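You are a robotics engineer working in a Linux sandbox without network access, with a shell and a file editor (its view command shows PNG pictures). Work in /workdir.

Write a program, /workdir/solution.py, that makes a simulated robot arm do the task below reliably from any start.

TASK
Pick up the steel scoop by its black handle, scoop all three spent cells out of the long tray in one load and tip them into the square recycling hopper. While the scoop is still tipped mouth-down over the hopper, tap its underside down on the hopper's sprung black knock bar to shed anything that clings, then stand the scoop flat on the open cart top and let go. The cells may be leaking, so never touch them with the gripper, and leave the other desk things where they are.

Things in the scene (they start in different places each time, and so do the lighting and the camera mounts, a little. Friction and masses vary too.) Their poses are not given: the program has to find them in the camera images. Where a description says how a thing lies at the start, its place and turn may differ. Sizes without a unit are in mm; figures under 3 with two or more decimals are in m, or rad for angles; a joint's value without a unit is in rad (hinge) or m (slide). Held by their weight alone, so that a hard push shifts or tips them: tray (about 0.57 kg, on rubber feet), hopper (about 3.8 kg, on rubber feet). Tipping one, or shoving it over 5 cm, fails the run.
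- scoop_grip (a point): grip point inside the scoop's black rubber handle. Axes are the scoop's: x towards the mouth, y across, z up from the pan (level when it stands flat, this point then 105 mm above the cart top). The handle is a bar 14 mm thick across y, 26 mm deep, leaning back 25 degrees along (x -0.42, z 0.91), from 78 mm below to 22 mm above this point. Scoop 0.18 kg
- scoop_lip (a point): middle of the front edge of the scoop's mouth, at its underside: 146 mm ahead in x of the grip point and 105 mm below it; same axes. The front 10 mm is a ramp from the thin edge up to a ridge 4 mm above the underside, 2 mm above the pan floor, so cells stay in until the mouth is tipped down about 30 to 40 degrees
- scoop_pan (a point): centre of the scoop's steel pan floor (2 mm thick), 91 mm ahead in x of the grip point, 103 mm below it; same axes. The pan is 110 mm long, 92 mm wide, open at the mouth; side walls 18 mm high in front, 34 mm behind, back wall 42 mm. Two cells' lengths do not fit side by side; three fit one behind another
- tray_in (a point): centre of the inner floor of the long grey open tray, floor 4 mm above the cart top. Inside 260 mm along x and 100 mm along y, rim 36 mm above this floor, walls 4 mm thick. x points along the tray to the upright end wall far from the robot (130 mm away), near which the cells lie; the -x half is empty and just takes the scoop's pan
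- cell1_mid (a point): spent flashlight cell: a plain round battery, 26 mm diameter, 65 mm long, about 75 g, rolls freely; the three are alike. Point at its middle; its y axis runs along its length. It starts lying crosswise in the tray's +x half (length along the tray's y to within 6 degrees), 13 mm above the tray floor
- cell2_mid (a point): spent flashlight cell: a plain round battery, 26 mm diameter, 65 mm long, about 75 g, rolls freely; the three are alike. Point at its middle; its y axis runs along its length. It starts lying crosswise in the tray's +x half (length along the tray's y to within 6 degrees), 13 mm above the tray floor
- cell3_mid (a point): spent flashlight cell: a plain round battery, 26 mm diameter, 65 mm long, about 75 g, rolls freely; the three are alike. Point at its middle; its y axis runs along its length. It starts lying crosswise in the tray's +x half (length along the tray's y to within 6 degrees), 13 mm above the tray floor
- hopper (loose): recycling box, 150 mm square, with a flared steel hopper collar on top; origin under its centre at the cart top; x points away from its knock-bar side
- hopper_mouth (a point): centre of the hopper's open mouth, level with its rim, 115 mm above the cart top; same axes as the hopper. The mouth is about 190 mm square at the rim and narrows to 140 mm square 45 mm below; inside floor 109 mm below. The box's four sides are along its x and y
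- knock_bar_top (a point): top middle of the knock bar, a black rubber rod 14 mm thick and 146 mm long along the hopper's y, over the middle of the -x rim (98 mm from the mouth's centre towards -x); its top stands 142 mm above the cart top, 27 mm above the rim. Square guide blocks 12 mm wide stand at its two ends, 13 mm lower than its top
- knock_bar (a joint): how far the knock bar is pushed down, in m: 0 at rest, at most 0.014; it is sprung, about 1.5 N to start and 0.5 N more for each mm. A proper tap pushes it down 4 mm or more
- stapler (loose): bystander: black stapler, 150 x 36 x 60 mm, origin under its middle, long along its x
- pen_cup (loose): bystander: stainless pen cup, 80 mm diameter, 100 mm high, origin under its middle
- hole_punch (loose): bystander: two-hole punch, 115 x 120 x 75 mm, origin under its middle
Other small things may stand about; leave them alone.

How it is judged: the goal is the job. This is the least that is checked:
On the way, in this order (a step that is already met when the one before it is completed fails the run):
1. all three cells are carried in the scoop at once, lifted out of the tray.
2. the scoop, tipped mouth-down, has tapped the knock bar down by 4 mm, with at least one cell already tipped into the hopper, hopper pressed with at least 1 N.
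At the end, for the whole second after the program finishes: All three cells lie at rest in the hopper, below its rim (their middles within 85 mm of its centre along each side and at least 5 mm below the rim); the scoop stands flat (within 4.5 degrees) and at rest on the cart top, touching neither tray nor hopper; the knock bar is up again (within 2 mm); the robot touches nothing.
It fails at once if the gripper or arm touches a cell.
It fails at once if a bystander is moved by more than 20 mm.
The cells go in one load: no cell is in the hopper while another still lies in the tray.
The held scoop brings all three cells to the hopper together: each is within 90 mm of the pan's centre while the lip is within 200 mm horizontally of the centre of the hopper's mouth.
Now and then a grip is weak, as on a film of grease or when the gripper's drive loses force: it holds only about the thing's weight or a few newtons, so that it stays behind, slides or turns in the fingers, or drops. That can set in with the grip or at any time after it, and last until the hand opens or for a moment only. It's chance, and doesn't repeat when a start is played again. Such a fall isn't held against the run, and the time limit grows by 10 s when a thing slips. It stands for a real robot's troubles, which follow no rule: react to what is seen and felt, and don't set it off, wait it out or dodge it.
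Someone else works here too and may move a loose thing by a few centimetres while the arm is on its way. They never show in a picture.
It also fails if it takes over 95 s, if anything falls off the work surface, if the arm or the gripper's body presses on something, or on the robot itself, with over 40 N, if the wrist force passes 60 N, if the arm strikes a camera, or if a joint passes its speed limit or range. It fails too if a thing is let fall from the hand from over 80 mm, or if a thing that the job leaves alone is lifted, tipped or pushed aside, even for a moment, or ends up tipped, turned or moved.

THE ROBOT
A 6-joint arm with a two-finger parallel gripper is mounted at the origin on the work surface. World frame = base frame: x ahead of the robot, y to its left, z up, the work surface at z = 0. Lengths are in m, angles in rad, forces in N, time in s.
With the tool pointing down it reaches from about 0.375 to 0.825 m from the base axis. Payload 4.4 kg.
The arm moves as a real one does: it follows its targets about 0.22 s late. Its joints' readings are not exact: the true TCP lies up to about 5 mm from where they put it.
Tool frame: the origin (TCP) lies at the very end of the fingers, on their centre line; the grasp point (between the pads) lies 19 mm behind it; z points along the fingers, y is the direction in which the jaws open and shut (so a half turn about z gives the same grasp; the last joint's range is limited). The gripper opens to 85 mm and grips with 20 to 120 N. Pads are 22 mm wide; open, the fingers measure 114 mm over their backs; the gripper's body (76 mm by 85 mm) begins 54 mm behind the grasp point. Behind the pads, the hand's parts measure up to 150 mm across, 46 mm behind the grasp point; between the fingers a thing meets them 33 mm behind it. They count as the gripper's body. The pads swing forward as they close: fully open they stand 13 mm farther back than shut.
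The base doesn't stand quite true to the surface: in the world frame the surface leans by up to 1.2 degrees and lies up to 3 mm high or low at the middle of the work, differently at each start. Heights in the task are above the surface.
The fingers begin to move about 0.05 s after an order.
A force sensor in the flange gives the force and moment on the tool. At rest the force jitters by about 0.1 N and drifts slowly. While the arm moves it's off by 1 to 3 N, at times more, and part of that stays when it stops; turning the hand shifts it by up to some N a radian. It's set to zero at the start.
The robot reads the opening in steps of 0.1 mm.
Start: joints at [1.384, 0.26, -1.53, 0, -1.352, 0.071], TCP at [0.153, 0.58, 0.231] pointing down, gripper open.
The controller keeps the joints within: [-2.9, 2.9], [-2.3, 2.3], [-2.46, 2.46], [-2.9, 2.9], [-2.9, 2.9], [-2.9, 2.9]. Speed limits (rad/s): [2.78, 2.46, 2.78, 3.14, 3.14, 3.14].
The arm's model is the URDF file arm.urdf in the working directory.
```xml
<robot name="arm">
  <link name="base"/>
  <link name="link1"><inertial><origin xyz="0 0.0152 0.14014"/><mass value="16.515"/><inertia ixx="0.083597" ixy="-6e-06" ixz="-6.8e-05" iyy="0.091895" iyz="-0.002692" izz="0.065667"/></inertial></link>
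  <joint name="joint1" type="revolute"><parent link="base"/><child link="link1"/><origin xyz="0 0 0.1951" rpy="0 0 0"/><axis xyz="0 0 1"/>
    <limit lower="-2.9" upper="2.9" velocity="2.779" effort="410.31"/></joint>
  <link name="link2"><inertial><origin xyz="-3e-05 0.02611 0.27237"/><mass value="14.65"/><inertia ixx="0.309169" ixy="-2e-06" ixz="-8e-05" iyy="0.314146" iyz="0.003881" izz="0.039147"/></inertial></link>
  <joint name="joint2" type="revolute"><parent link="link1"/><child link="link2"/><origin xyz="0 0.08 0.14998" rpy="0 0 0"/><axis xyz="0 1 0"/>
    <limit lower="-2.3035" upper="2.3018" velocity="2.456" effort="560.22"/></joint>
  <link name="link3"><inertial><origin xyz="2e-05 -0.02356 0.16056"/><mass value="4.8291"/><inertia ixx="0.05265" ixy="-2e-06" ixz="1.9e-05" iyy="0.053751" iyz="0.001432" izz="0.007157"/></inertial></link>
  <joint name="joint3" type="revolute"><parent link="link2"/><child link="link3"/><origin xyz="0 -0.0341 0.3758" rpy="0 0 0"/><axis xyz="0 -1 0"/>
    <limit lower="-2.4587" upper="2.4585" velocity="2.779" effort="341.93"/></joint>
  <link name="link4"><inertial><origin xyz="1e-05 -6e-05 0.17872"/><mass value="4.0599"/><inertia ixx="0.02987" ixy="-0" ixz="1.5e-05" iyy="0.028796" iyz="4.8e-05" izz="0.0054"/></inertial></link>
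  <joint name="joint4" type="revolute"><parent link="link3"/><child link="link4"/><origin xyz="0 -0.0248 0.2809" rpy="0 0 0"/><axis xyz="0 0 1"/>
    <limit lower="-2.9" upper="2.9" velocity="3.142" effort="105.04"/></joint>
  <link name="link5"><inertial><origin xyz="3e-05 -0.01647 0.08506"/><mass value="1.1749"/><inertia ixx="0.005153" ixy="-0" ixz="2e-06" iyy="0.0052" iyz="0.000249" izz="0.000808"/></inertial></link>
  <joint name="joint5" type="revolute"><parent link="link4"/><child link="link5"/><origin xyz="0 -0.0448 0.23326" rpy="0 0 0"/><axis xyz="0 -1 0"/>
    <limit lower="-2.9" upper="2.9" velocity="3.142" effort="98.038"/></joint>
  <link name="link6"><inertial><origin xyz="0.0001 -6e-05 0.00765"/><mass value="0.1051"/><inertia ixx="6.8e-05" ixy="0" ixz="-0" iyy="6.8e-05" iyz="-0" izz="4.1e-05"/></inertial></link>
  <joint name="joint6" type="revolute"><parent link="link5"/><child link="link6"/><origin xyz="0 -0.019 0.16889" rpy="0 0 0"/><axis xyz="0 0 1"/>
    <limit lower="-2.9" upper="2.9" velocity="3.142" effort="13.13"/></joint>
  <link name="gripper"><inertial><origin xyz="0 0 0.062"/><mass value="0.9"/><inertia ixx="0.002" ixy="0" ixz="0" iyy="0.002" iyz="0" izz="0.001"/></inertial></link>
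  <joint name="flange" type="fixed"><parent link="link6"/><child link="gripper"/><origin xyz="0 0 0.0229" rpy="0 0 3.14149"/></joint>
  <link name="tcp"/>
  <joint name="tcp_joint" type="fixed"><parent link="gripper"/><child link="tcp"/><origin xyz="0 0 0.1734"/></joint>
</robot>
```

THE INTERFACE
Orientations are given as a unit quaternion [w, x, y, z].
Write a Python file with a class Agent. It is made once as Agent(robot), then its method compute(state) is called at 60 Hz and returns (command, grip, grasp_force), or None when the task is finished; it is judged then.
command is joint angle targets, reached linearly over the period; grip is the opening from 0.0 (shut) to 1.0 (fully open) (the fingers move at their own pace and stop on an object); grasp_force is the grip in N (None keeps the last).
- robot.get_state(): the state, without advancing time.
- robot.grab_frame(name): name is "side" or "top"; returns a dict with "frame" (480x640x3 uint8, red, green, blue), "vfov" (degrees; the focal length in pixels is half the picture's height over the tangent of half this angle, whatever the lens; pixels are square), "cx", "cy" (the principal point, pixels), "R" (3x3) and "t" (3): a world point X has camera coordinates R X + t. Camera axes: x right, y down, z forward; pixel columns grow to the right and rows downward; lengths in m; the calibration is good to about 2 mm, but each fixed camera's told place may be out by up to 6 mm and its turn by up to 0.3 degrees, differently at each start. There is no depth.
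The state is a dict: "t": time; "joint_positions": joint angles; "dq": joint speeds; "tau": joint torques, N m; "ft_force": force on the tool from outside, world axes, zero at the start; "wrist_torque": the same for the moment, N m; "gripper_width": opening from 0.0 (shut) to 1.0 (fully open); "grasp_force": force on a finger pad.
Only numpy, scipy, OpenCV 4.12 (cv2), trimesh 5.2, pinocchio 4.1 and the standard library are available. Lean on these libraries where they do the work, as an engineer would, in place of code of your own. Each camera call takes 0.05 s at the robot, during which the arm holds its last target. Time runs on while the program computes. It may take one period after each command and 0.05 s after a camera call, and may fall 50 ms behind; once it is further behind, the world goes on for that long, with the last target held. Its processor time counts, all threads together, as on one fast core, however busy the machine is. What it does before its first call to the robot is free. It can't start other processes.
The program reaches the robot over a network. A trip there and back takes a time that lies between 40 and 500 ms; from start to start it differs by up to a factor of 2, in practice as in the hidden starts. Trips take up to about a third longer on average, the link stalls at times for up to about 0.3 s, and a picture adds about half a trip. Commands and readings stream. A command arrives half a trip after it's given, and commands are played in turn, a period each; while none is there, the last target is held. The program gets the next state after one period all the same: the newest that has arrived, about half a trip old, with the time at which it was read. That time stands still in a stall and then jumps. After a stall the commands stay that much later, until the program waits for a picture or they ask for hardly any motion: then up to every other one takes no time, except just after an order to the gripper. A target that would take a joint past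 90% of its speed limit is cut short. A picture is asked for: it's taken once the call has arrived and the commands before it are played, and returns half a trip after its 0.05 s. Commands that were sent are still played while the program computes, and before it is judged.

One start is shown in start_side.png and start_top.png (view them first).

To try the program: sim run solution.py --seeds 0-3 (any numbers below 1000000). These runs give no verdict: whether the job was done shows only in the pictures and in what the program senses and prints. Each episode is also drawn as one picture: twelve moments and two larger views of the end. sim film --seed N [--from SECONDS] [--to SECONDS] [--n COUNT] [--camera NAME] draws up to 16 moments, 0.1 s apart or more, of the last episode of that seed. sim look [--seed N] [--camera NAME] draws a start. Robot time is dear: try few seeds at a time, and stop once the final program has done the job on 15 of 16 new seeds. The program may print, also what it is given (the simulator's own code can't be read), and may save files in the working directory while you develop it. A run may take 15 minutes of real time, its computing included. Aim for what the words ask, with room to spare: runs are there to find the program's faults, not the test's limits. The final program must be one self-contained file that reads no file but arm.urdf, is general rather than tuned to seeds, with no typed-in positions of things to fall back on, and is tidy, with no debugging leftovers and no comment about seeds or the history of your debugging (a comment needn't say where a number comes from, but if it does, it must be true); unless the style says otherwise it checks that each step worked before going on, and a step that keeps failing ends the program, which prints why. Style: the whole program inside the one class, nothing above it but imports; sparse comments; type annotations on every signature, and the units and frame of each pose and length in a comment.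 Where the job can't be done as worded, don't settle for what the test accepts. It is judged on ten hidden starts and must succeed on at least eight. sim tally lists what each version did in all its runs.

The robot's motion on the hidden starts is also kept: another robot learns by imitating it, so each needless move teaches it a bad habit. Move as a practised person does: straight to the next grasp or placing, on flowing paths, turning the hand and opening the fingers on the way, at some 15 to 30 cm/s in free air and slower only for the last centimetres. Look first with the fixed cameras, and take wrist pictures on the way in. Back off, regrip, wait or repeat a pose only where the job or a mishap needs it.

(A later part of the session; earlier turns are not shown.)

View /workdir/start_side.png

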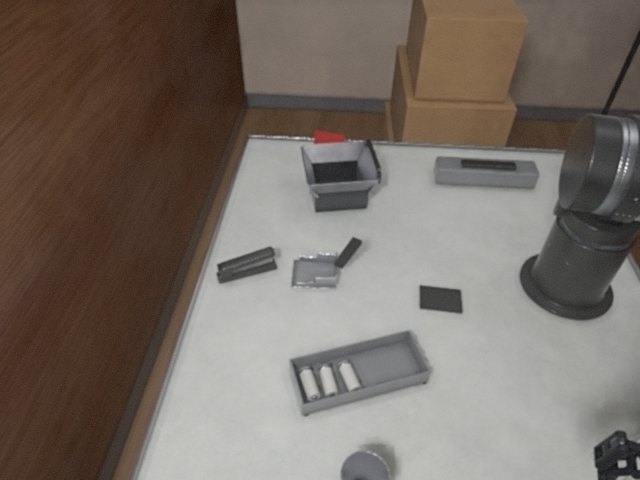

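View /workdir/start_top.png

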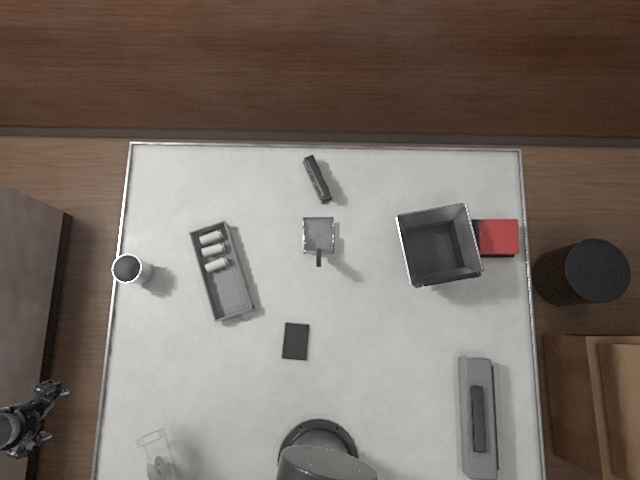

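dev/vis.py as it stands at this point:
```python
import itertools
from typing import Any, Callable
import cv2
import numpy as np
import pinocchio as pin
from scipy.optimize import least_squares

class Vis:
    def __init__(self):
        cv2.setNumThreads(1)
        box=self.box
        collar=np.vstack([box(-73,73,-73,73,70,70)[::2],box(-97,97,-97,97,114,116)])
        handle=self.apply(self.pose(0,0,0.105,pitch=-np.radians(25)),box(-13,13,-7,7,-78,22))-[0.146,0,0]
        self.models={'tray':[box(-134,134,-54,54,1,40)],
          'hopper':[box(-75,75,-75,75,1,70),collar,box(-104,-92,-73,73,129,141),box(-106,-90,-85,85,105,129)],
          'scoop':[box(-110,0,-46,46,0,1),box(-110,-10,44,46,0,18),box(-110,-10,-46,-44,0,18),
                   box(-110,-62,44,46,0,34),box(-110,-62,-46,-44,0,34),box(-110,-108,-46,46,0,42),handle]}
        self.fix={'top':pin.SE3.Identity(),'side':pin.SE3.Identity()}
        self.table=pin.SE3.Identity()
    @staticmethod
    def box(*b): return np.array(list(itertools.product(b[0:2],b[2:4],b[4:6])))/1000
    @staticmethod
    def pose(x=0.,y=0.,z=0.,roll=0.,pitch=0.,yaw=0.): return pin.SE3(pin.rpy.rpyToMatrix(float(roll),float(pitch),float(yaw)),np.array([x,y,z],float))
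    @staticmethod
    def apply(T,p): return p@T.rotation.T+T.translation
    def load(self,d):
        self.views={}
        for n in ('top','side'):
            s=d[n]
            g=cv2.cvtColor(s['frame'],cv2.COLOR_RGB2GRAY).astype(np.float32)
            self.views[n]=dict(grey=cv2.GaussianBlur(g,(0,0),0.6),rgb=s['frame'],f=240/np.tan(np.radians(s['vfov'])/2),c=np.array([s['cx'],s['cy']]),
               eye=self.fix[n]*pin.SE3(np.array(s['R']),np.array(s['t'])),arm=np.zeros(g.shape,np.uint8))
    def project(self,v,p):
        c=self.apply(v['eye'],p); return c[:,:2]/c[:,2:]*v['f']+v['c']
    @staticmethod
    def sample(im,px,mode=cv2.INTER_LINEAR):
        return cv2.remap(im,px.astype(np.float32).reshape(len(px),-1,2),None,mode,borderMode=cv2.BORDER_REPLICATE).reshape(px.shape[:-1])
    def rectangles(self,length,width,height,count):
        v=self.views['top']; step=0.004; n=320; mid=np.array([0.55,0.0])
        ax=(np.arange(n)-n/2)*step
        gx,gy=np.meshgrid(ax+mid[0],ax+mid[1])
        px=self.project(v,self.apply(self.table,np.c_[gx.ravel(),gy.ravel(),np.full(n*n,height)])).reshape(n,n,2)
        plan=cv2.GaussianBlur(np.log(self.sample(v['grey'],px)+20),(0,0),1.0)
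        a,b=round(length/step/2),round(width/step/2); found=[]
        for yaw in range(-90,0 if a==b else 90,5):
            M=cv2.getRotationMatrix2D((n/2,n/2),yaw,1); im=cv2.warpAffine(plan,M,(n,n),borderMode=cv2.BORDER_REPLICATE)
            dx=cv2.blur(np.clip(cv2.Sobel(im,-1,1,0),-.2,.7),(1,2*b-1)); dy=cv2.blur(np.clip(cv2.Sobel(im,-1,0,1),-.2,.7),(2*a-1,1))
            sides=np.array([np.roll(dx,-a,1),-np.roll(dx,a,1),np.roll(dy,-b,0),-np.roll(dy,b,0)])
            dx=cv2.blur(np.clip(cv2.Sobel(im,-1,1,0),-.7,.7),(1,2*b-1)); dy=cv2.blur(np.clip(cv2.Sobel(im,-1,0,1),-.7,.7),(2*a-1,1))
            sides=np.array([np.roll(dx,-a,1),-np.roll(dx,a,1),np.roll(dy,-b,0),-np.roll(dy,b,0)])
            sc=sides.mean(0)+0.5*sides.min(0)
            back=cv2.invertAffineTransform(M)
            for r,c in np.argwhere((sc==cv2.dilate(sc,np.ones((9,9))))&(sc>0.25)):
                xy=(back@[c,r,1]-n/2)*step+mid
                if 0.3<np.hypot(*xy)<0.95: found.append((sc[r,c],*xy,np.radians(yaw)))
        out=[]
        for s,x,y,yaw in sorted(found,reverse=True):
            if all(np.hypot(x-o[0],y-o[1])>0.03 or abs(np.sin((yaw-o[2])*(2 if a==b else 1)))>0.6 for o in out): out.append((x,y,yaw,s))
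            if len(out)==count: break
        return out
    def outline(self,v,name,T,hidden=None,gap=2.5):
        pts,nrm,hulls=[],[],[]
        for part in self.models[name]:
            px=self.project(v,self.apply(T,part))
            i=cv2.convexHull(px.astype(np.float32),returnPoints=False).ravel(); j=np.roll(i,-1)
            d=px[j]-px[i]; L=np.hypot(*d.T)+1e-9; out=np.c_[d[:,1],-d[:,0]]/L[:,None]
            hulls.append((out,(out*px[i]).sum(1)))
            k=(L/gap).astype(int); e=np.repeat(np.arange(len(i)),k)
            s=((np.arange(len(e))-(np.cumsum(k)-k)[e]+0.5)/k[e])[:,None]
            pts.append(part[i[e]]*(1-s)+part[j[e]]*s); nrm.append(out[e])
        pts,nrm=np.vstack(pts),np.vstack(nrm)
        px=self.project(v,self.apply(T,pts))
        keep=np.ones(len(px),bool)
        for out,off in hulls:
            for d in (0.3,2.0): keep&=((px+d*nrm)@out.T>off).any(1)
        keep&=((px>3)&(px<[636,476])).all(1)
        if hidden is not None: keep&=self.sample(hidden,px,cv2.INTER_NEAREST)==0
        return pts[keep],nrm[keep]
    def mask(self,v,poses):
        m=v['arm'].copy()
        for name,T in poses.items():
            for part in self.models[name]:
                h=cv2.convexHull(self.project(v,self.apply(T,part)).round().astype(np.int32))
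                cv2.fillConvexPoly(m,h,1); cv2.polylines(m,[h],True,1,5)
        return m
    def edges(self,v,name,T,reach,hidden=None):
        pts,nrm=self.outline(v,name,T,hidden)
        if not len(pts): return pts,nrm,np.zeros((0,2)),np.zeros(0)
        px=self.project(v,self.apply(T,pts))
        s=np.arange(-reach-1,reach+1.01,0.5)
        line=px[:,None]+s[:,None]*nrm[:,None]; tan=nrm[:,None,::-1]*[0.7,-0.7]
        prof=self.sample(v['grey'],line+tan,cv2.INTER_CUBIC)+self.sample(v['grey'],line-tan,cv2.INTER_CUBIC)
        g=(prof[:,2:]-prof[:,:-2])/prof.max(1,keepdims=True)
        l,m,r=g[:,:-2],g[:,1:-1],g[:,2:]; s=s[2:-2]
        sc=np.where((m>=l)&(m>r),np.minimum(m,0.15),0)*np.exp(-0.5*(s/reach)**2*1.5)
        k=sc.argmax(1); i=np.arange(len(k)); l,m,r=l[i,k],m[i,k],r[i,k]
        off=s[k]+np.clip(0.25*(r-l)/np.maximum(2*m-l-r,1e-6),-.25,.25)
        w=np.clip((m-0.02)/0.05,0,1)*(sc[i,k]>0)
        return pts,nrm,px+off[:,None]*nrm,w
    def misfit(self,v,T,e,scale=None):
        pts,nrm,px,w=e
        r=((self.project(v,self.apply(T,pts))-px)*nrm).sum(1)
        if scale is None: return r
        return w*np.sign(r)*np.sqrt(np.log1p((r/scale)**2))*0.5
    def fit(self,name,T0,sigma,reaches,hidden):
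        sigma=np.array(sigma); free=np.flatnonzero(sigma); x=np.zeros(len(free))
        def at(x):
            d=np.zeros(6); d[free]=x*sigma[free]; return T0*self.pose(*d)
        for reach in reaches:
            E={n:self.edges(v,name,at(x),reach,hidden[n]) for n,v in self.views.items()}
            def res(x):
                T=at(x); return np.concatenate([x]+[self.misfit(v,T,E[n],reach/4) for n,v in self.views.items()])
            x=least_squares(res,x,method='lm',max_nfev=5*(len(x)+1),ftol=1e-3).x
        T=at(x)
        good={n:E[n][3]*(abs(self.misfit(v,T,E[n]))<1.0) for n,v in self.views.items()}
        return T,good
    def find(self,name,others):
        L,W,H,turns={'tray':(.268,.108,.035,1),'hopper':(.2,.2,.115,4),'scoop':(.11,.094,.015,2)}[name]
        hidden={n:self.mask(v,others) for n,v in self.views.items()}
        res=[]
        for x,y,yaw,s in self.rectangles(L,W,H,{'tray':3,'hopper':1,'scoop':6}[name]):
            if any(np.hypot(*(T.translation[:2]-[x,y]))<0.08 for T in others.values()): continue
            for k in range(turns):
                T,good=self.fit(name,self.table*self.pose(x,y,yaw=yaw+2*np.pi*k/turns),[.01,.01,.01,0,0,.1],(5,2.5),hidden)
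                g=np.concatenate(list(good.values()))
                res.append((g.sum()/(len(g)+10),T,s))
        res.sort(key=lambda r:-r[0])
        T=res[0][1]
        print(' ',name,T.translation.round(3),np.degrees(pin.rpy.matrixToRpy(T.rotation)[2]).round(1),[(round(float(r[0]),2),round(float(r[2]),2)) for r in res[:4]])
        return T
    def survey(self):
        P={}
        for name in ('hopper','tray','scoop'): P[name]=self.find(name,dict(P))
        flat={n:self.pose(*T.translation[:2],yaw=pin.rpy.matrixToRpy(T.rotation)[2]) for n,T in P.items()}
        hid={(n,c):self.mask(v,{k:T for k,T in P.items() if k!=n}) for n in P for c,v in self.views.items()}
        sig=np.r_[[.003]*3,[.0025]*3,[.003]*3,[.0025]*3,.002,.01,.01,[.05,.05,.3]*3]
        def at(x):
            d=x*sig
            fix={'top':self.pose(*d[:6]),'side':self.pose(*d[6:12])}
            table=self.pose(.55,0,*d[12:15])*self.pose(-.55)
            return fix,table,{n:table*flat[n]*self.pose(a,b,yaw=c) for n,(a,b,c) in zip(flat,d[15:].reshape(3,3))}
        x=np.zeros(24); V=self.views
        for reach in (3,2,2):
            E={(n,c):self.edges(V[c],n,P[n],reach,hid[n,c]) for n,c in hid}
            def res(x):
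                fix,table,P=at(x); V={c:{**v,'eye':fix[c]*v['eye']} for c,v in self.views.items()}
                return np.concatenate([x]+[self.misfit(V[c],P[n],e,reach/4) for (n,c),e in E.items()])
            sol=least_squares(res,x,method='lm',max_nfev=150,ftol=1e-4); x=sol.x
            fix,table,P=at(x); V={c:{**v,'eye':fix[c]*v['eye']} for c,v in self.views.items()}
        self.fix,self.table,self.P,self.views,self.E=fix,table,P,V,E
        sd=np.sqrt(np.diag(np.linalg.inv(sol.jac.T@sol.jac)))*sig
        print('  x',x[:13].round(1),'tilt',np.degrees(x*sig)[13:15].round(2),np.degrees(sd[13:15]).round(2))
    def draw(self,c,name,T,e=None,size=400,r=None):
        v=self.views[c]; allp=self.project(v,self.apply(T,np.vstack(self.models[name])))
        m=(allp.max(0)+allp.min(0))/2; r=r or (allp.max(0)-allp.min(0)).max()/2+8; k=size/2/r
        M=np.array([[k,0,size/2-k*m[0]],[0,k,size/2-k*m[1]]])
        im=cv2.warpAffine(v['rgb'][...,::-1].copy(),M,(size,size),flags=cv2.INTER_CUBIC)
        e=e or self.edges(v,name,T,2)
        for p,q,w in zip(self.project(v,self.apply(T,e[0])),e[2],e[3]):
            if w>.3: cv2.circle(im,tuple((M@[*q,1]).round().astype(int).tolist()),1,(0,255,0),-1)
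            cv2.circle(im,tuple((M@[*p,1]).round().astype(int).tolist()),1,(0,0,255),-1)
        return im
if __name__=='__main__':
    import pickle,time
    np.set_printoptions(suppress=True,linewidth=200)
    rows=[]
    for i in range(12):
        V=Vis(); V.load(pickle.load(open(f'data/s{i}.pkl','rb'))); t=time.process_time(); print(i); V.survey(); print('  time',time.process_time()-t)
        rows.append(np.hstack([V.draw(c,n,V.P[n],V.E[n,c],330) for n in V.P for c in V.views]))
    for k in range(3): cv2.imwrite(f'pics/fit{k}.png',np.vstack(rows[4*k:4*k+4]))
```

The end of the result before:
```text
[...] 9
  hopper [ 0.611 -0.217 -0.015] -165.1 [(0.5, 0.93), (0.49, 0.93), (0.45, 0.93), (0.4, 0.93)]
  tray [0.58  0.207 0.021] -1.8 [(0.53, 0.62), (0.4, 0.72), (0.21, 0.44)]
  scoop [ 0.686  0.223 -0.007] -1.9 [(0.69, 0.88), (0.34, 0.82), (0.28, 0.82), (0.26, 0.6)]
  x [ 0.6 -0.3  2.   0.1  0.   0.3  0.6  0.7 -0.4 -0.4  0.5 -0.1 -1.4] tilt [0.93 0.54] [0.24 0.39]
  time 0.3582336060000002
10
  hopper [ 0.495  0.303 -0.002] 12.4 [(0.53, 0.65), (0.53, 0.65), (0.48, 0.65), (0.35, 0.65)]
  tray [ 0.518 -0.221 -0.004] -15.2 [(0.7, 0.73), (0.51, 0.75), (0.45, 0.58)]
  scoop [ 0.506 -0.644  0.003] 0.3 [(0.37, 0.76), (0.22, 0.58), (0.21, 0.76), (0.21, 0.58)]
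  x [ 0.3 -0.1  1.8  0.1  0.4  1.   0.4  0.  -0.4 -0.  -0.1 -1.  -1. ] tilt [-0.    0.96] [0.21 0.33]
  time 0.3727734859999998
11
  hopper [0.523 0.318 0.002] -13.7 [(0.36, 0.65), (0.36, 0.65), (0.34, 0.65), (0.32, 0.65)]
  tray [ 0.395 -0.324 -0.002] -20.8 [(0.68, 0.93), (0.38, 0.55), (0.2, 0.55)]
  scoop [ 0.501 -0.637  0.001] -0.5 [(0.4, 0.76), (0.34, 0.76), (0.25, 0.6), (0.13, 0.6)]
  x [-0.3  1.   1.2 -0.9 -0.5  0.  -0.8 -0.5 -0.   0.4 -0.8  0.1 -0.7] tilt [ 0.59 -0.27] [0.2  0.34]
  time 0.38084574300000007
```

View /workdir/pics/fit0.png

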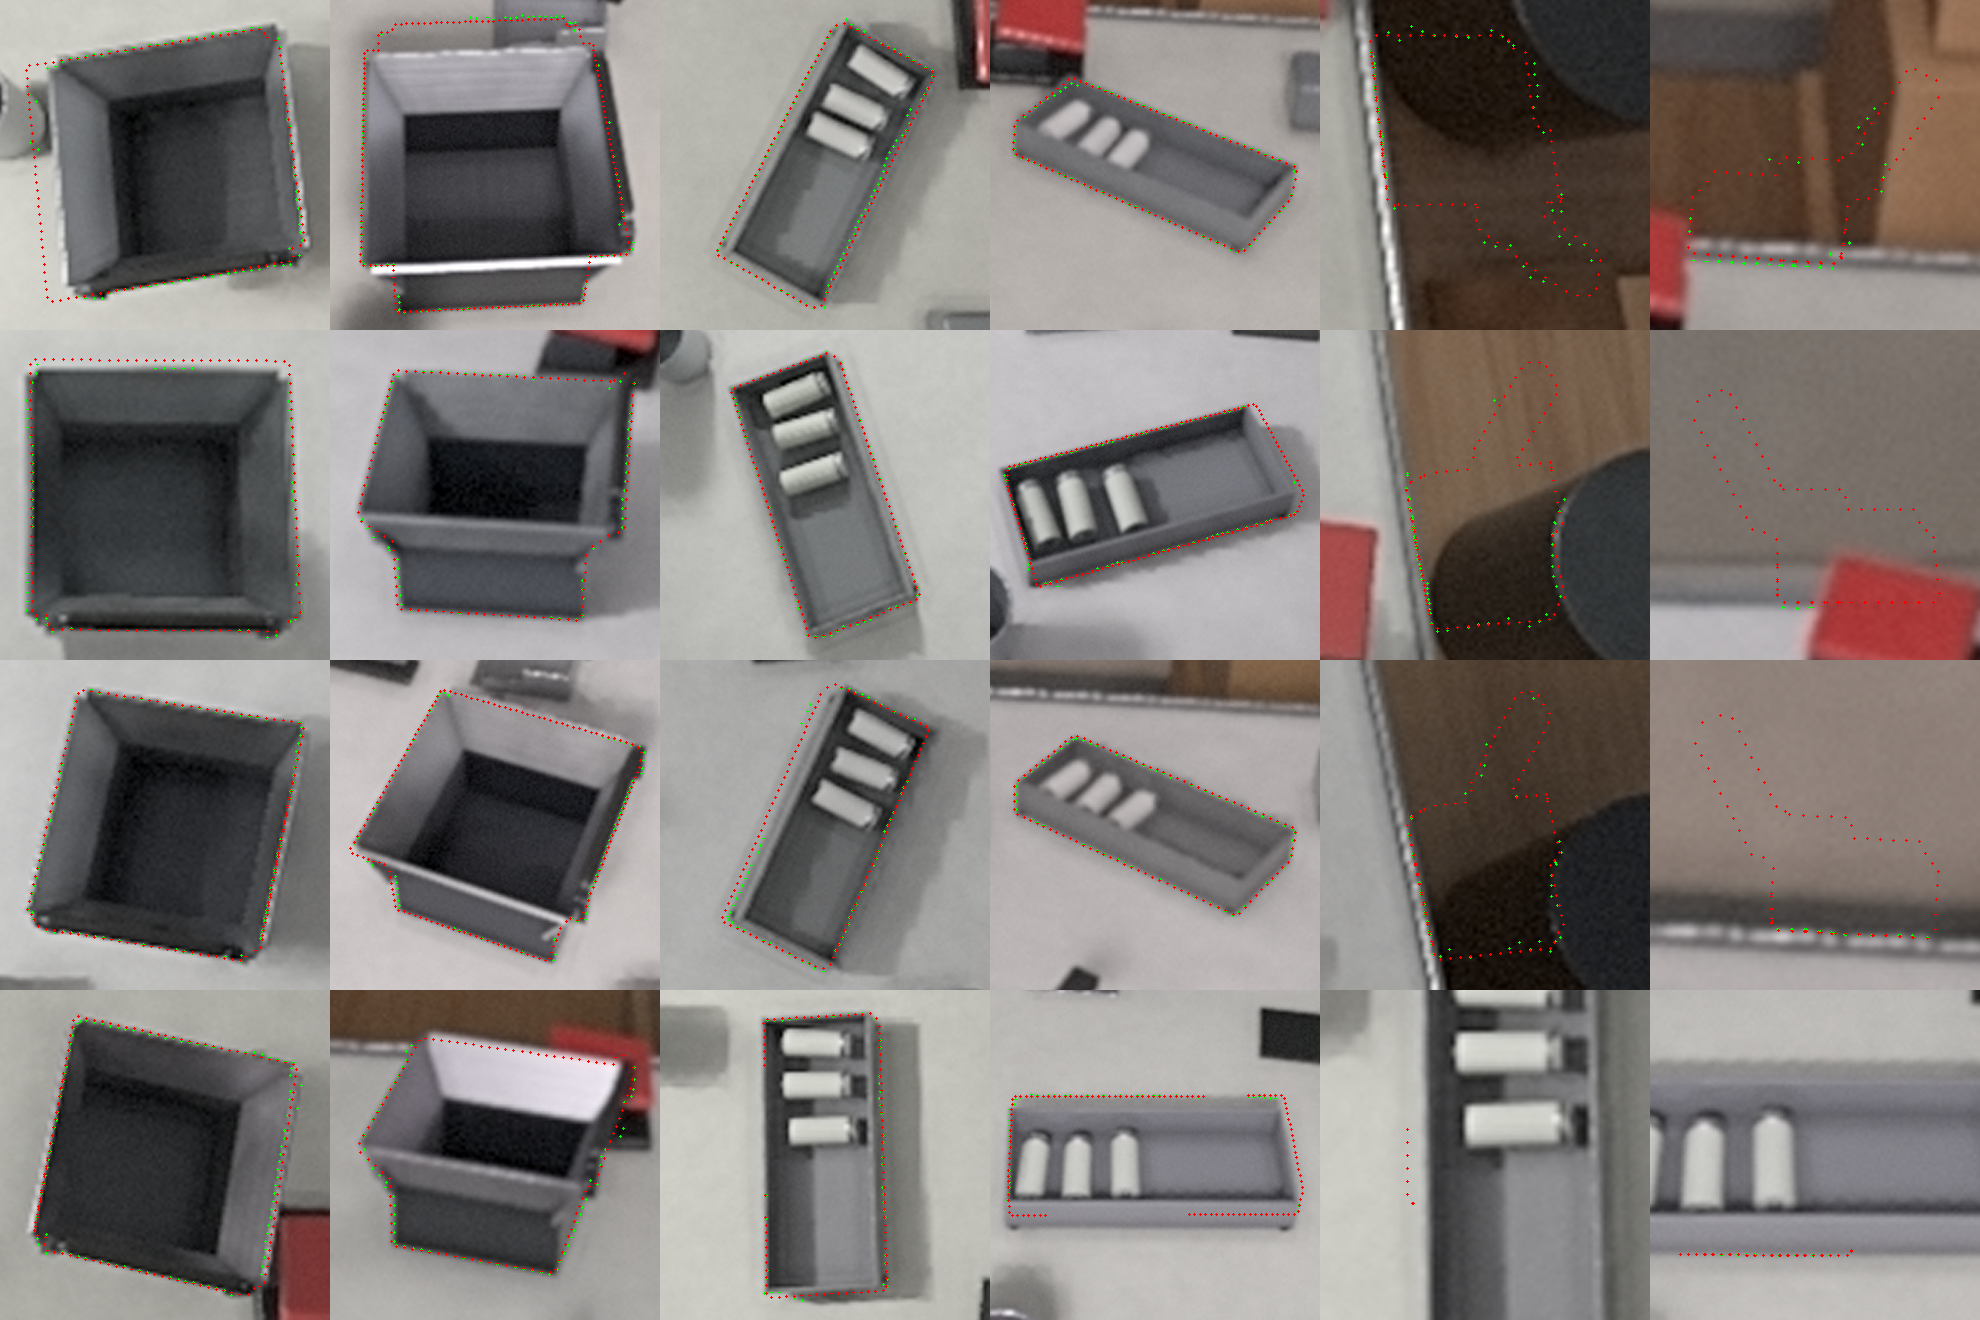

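```bash
cd /workdir; python3 - <<'E'
s=open('dev/vis.py').read()
s=s.replace("""        self.fix={'top'""","""        self.rims={'tray':[box(-132,132,-52,52,40,40)[::2]],'hopper':[box(-96,96,-96,96,115,115)[::2],box(-70,70,-70,70,70,70)[::2]],'scoop':[]}
        self.fix={'top'""")
s=s.replace("""            dx=cv2.blur(np.clip(cv2.Sobel(im,-1,1,0),-.2,.7),(1,2*b-1)); dy=cv2.blur(np.clip(cv2.Sobel(im,-1,0,1),-.2,.7),(2*a-1,1))
            sides=np.array([np.roll(dx,-a,1),-np.roll(dx,a,1),np.roll(dy,-b,0),-np.roll(dy,b,0)])
""","")
s=s.replace("def rectangles(self,length,width,height,count):","def rectangles(self,length,width,height,count,hidden):")
s=s.replace("""        a,b=round(""","""        _,bright=cv2.threshold(v['grey'].astype(np.uint8),0,1,cv2.THRESH_OTSU)
        bright=cv2.morphologyEx(bright,cv2.MORPH_OPEN,np.ones((7,7)))
        cart=cv2.convexHull(max(cv2.findContours(bright,cv2.RETR_EXTERNAL,cv2.CHAIN_APPROX_SIMPLE)[0],key=cv2.contourArea))
        free=self.sample(cv2.fillConvexPoly(np.zeros_like(bright),cart,1)&~hidden,px,cv2.INTER_NEAREST)
        a,b=round(""")
s=s.replace("""                xy=(back@[c,r,1]-n/2)*step+mid
                if 0.3<np.hypot(*xy)<0.95:""","""                at=back@[c,r,1]; xy=(at-n/2)*step+mid; i,j=np.clip(at,0,n-1).astype(int)
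                if free[j,i] and 0.3<np.hypot(*xy)<0.95:""")
s=s.replace("""        pts,nrm,hulls=[],[],[]
        for part in self.models[name]:""","""        pts,nrm,hulls,rim=[],[],[],[]
        for n,part in enumerate(self.models[name]+self.rims[name]):""")
s=s.replace("nrm.append(out[e])","nrm.append(out[e]); rim.append(np.full(len(e),n>=len(self.models[name])))")
s=s.replace("""        keep&=((px>3)""","""        rim=np.concatenate(rim)
        inner=np.any([((px+2.0*nrm)@out.T<off).all(1) for out,off in hulls],0)
        keep=np.where(rim,inner,keep)
        keep&=((px>3)""")
s=s.replace("return pts[keep],nrm[keep]","return pts[keep],nrm[keep],rim[keep]")
a=s.index("    def edges("); b=s.index("    def misfit")
s=s[:a]+'''    def contrast(self,v,name,T,reach,hidden):
        pts,nrm,rim=self.outline(v,name,T,hidden)
        px=self.project(v,self.apply(T,pts))
        s=np.arange(-reach-1,reach+1.01,0.5)
        if not len(pts): return pts,nrm,px,np.zeros((0,len(s)-2))
        line=px[:,None]+s[:,None]*nrm[:,None]; tan=nrm[:,None,::-1]*[0.7,-0.7]
        prof=self.sample(v['grey'],line+tan,cv2.INTER_CUBIC)+self.sample(v['grey'],line-tan,cv2.INTER_CUBIC)
        g=(prof[:,2:]-prof[:,:-2])/(prof.max(1,keepdims=True)+40)
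        return pts,nrm,px,np.where(rim[:,None],abs(g),g)
    def edges(self,v,name,T,reach,hidden=None):
        pts,nrm,px,g=self.contrast(v,name,T,reach,hidden)
        l,m,r=g[:,:-2],g[:,1:-1],g[:,2:]; s=np.arange(-reach,reach+.01,0.5)
        sc=np.where((m>=l)&(m>r),np.minimum(m,0.15),0)*np.exp(-0.5*(s/reach)**2*1.5)
        k=sc.argmax(1); i=np.arange(len(k)); l,m,r=l[i,k],m[i,k],r[i,k]
        off=s[k]+np.clip(0.25*(r-l)/np.maximum(2*m-l-r,1e-6),-.25,.25)
        w=np.clip((m-0.015)/0.05,0,1)*(sc[i,k]>0)
        return pts,nrm,px+off[:,None]*nrm,w
    def search(self,name,T,grid,hidden):
        D=np.stack(np.meshgrid(*grid),-1).reshape(-1,6).astype(np.float32); score=np.zeros(len(D)); R=14
        for n,v in self.views.items():
            pts,nrm,px,g=self.contrast(v,name,T,R,hidden[n])
            J=np.array([((self.project(v,self.apply(T*self.pose(*d),pts))-px)*nrm).sum(1) for d in 1e-3*np.eye(6)],np.float32)*1e3
            g=np.tanh(np.maximum(g,0)/0.12); g[:,[0,-1]]=0
            k=np.clip(D@(2*J)+(2*R+1.5),0,g.shape[1]-1).astype(np.int32)
            score+=g.ravel()[k+np.arange(len(g),dtype=np.int32)*g.shape[1]].sum(1)
        return T*self.pose(*D[score.argmax()])
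'''+s[b:]
s=s.replace("'scoop':6}[name]):","'scoop':5}[name],hidden['top']):").replace("            if any(np.hypot(*(T.translation[:2]-[x,y]))<0.08 for T in others.values()): continue\n","")
s=s.replace("T,good=self.fit(name,self.table*self.pose(x,y,yaw=yaw+2*np.pi*k/turns),[.01,.01,.01,0,0,.1],(5,2.5),hidden)","""T=self.table*self.pose(x,y,yaw=yaw+2*np.pi*k/turns)
                u=np.linspace(-.018,.018,11)
                T=self.search(name,T,[u,u,np.linspace(-.008,.008,5),0,0,np.radians(np.linspace(-6,6,7))],hidden)
                T,good=self.fit(name,T,[.005,.005,.005,0,0,.05],(2,),hidden)""")
s=s.replace("-[0.146,0,0]","-[0.091,0,0]").replace("""box(-110,0,-46,46,0,1),box(-110,-10,44,46,0,18),box(-110,-10,-46,-44,0,18),
                   box(-110,-62,44,46,0,34),box(-110,-62,-46,-44,0,34),box(-110,-108,-46,46,0,42)""","""box(-55,55,-46,46,0,1),box(-55,45,44,46,0,18),box(-55,45,-46,-44,0,18),
                   box(-55,-7,44,46,0,34),box(-55,-7,-46,-44,0,34),box(-55,-53,-46,46,0,42)""")
s=s.replace("for reach in (3,2,2)","for reach in (2.5,2,1.5)")
open('dev/vis.py','w').write(s)
E
OMP_NUM_THREADS=1 python3 dev/vis.py
```

View /workdir/pics/fit0.png

```text
0
  hopper [0.558 0.339 0.002] 8.2 [(0.58, 0.69), (0.5, 0.69), (0.48, 0.69), (0.42, 0.69)]
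  tray [ 0.428 -0.298 -0.008] -29.8 [(0.61, 0.82), (0.42, 0.71), (0.39, 0.45)]
  scoop [ 0.521  0.106 -0.011] 3.2 [(0.58, 0.66), (0.48, 0.49), (0.43, 0.52), (0.41, 0.52)]
  x [-1.6 -0.1  0.7  0.4 -0.7  0.1  0.4  0.3  2.5 -1.3  0.3 -0.4 -1.7] tilt [0.38 0.28] [0.15 0.22]
  time 0.47305199400000003
1
  hopper [ 0.603 -0.17   0.002] -92.9 [(0.6, 1.03), (0.56, 1.03), (0.51, 1.03), (0.51, 1.03)]
  tray [0.463 0.324 0.011] 19.3 [(0.74, 0.8), (0.59, 0.66), (0.41, 0.8)]
  scoop [0.551 0.067 0.011] 8.3 [(0.57, 0.58), (0.45, 0.58), (0.44, 0.54), (0.34, 0.54)]
  x [-1.5 -0.2 -1.1  0.4 -1.5  1.2  0.1  0.4  2.5  0.1 -0.5 -1.  -0.6] tilt [-0.64  0.21] [0.17 0.22]
  time 0.4373710960000001
2
  hopper [ 0.62   0.251 -0.006] -15.0 [(0.69, 0.86), (0.66, 0.86), (0.59, 0.86), (0.53, 0.86)]
  tray [ 0.463 -0.341 -0.007] -32.2 [(0.72, 0.89), (0.39, 0.41), (0.19, 0.41)]
  scoop [ 0.621 -0.017 -0.01 ] -8.3 [(0.77, 0.6), (0.44, 0.55), (0.44, 0.6), (0.39, 0.53)]
  x [ 0.2 -0.   0.9 -0.5  0.5 -0.1  0.2  0.1 -0.2 -0.6  0.1  0.2 -0.6] tilt [0.44 0.99] [0.16 0.23]
  time 0.43356965299999994
3
  hopper [ 0.542 -0.337 -0.008] -12.2 [(0.56, 0.63), (0.53, 0.63), (0.49, 0.63), (0.45, 0.63)]
  tray [ 0.48   0.257 -0.01 ] 4.7 [(0.69, 0.74), (0.41, 0.63), (0.17, 0.4)]
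  scoop [ 0.572 -0.029 -0.003] -2.1 [(0.75, 0.58), (0.55, 0.49), (0.51, 0.58), (0.44, 0.54)]
  x [ 0.1  0.3  1.5 -0.1 -0.4 -0.4  0.   0.8  0.6 -0.3  0.3  0.4 -1.7] tilt [-0.11 -0.46] [0.17 0.21]
  time 0.4182626720000002
4
  hopper [ 0.616  0.135 -0.002] -101.2 [(0.55, 0.71), (0.53, 0.71), (0.51, 0.71), (0.5, 0.71)]
  tray [ 0.518 -0.282 -0.003] -8.7 [(0.69, 0.86), (0.43, 0.73), (0.4, 0.53)]
  scoop [ 0.558 -0.079  0.005] -18.9 [(0.63, 0.79), (0.52, 0.67), (0.48, 0.67), (0.47, 0.52)]
  x [-0.4  0.4  1.6 -0.4 -0.4  0.5 -0.1 -0.1  0.4 -0.2 -0.2 -0.5 -1.2] tilt [0.75 0.94] [0.17 0.24]
  time 0.43373375400000036
5
  hopper [ 0.647 -0.214 -0.007] -105.6 [(0.63, 0.77), (0.56, 0.77), (0.54, 0.77), (0.52, 0.77)]
  tray [0.5   0.352 0.   ] 2.1 [(0.64, 0.55), (0.59, 0.7), (0.26, 0.51)]
  scoop [ 0.507  0.098 -0.001] 14.4 [(0.65, 0.67), (0.5, 0.67), (0.41, 0.53), (0.39, 0.54)]
  x [-0.7  0.2 -0.2  0.  -0.4  0.7 -0.1  0.7  1.7 -0.8 -0.5 -0.7 -1. ] tilt [0.1  0.16] [0.16 0.21]
  time 0.374637028
6
  hopper [ 0.519  0.32  -0.002] -5.3 [(0.58, 0.74), (0.49, 0.74), (0.47, 0.74), (0.45, 0.74)]
  tray [ 0.413 -0.211 -0.002] 0.3 [(0.69, 0.94), (0.38, 0.43), (0.22, 0.41)]
  scoop [ 0.618  0.071 -0.003] 1.8 [(0.71, 0.67), (0.58, 0.51), (0.48, 0.51), (0.47, 0.52)]
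  x [-0.7  0.6  2.5 -0.6 -0.2 -0.5 -0.1 -0.2  0.8 -0.5  0.3  0.2 -2. ] tilt [0.34 0.64] [0.16 0.2 ]
  time 0.4291022200000003
7
  hopper [ 0.503 -0.206 -0.01 ] 11.3 [(0.71, 0.71), (0.61, 0.71), (0.56, 0.71), (0.49, 0.71)]
  tray [ 0.556  0.263 -0.002] -2.3 [(0.78, 0.8), (0.49, 0.82), (0.23, 0.42)]
  scoop [ 0.576  0.058 -0.003] -21.6 [(0.77, 0.88), (0.46, 0.62), (0.44, 0.62), (0.44, 0.88)]
  x [ 0.1  0.5  2.1 -0.4 -0.4  0.3  0.   0.3  0.2 -0.1 -0.1 -0.1 -1.7] tilt [0.91 0.02] [0.15 0.2 ]
  time 0.4413065380000001
8
  hopper [0.487 0.183 0.006] -3.9 [(0.6, 0.6), (0.47, 0.6), (0.46, 0.6), (0.46, 0.6)]
  tray [ 0.423 -0.203  0.001] 8.2 [(0.61, 0.72), (0.47, 0.88), (0.27, 0.45)]
  scoop [ 0.529 -0.008  0.003] -11.8 [(0.7, 0.58), (0.56, 0.53), (0.55, 0.66), (0.52, 0.53)]
  x [-0.3 -0.   1.7  0.1 -0.2  0.3  0.4 -0.7 -0.3  0.3  0.3 -0.4 -0.6] tilt [0.63 0.4 ] [0.17 0.23]
  time 0.4943680900000005
9
  hopper [ 0.618 -0.213 -0.009] 15.2 [(0.56, 0.93), (0.5, 0.93), (0.49, 0.93), (0.47, 0.93)]
  tray [ 0.595  0.214 -0.011] -0.9 [(0.61, 0.62), (0.44, 0.72), (0.19, 0.43)]
  scoop [ 0.545 -0.048 -0.014] -173.5 [(0.57, 0.57), (0.55, 0.57), (0.45, 0.53), (0.43, 0.52)]
  x [ 0.9 -0.4  2.3  0.3  1.   1.   0.8  0.5 -1.  -0.6  0.3 -0.9 -1.3] tilt [0.49 1.17] [0.19 0.25]
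  time 0.4171275310000002
10
  hopper [ 0.494  0.301 -0.003] 11.2 [(0.51, 0.65), (0.51, 0.65), (0.47, 0.65), (0.46, 0.65)]
  tray [ 0.517 -0.22  -0.003] -15.3 [(0.68, 0.73), (0.5, 0.75), (0.43, 0.58)]
  scoop [ 0.58  -0.029 -0.007] 1.6 [(0.7, 0.58), (0.52, 0.58), (0.48, 0.54), (0.41, 0.66)]
  x [-0.1  0.2  3.1 -0.1  0.7  0.1  0.4 -0.5 -0.4 -0.5  0.6 -0.6 -1.6] tilt [0.63 1.4 ] [0.16 0.22]
  time 0.413457438
11
  hopper [ 0.522  0.312 -0.008] -12.6 [(0.52, 0.65), (0.43, 0.65), (0.43, 0.65), (0.42, 0.65)]
  tray [ 0.394 -0.325 -0.002] -20.5 [(0.6, 0.93), (0.3, 0.49), (0.27, 0.55)]
  scoop [0.646 0.047 0.001] -5.7 [(0.62, 0.6), (0.49, 0.53), (0.44, 0.6), (0.42, 0.53)]
  x [-0.6  0.4  3.2 -0.6 -0.1 -0.1  0.3 -0.2  0.6 -0.2 -0.1  0.4 -2.4] tilt [-0.23 -0.49] [0.17 0.22]
  time 0.4493696059999994
```

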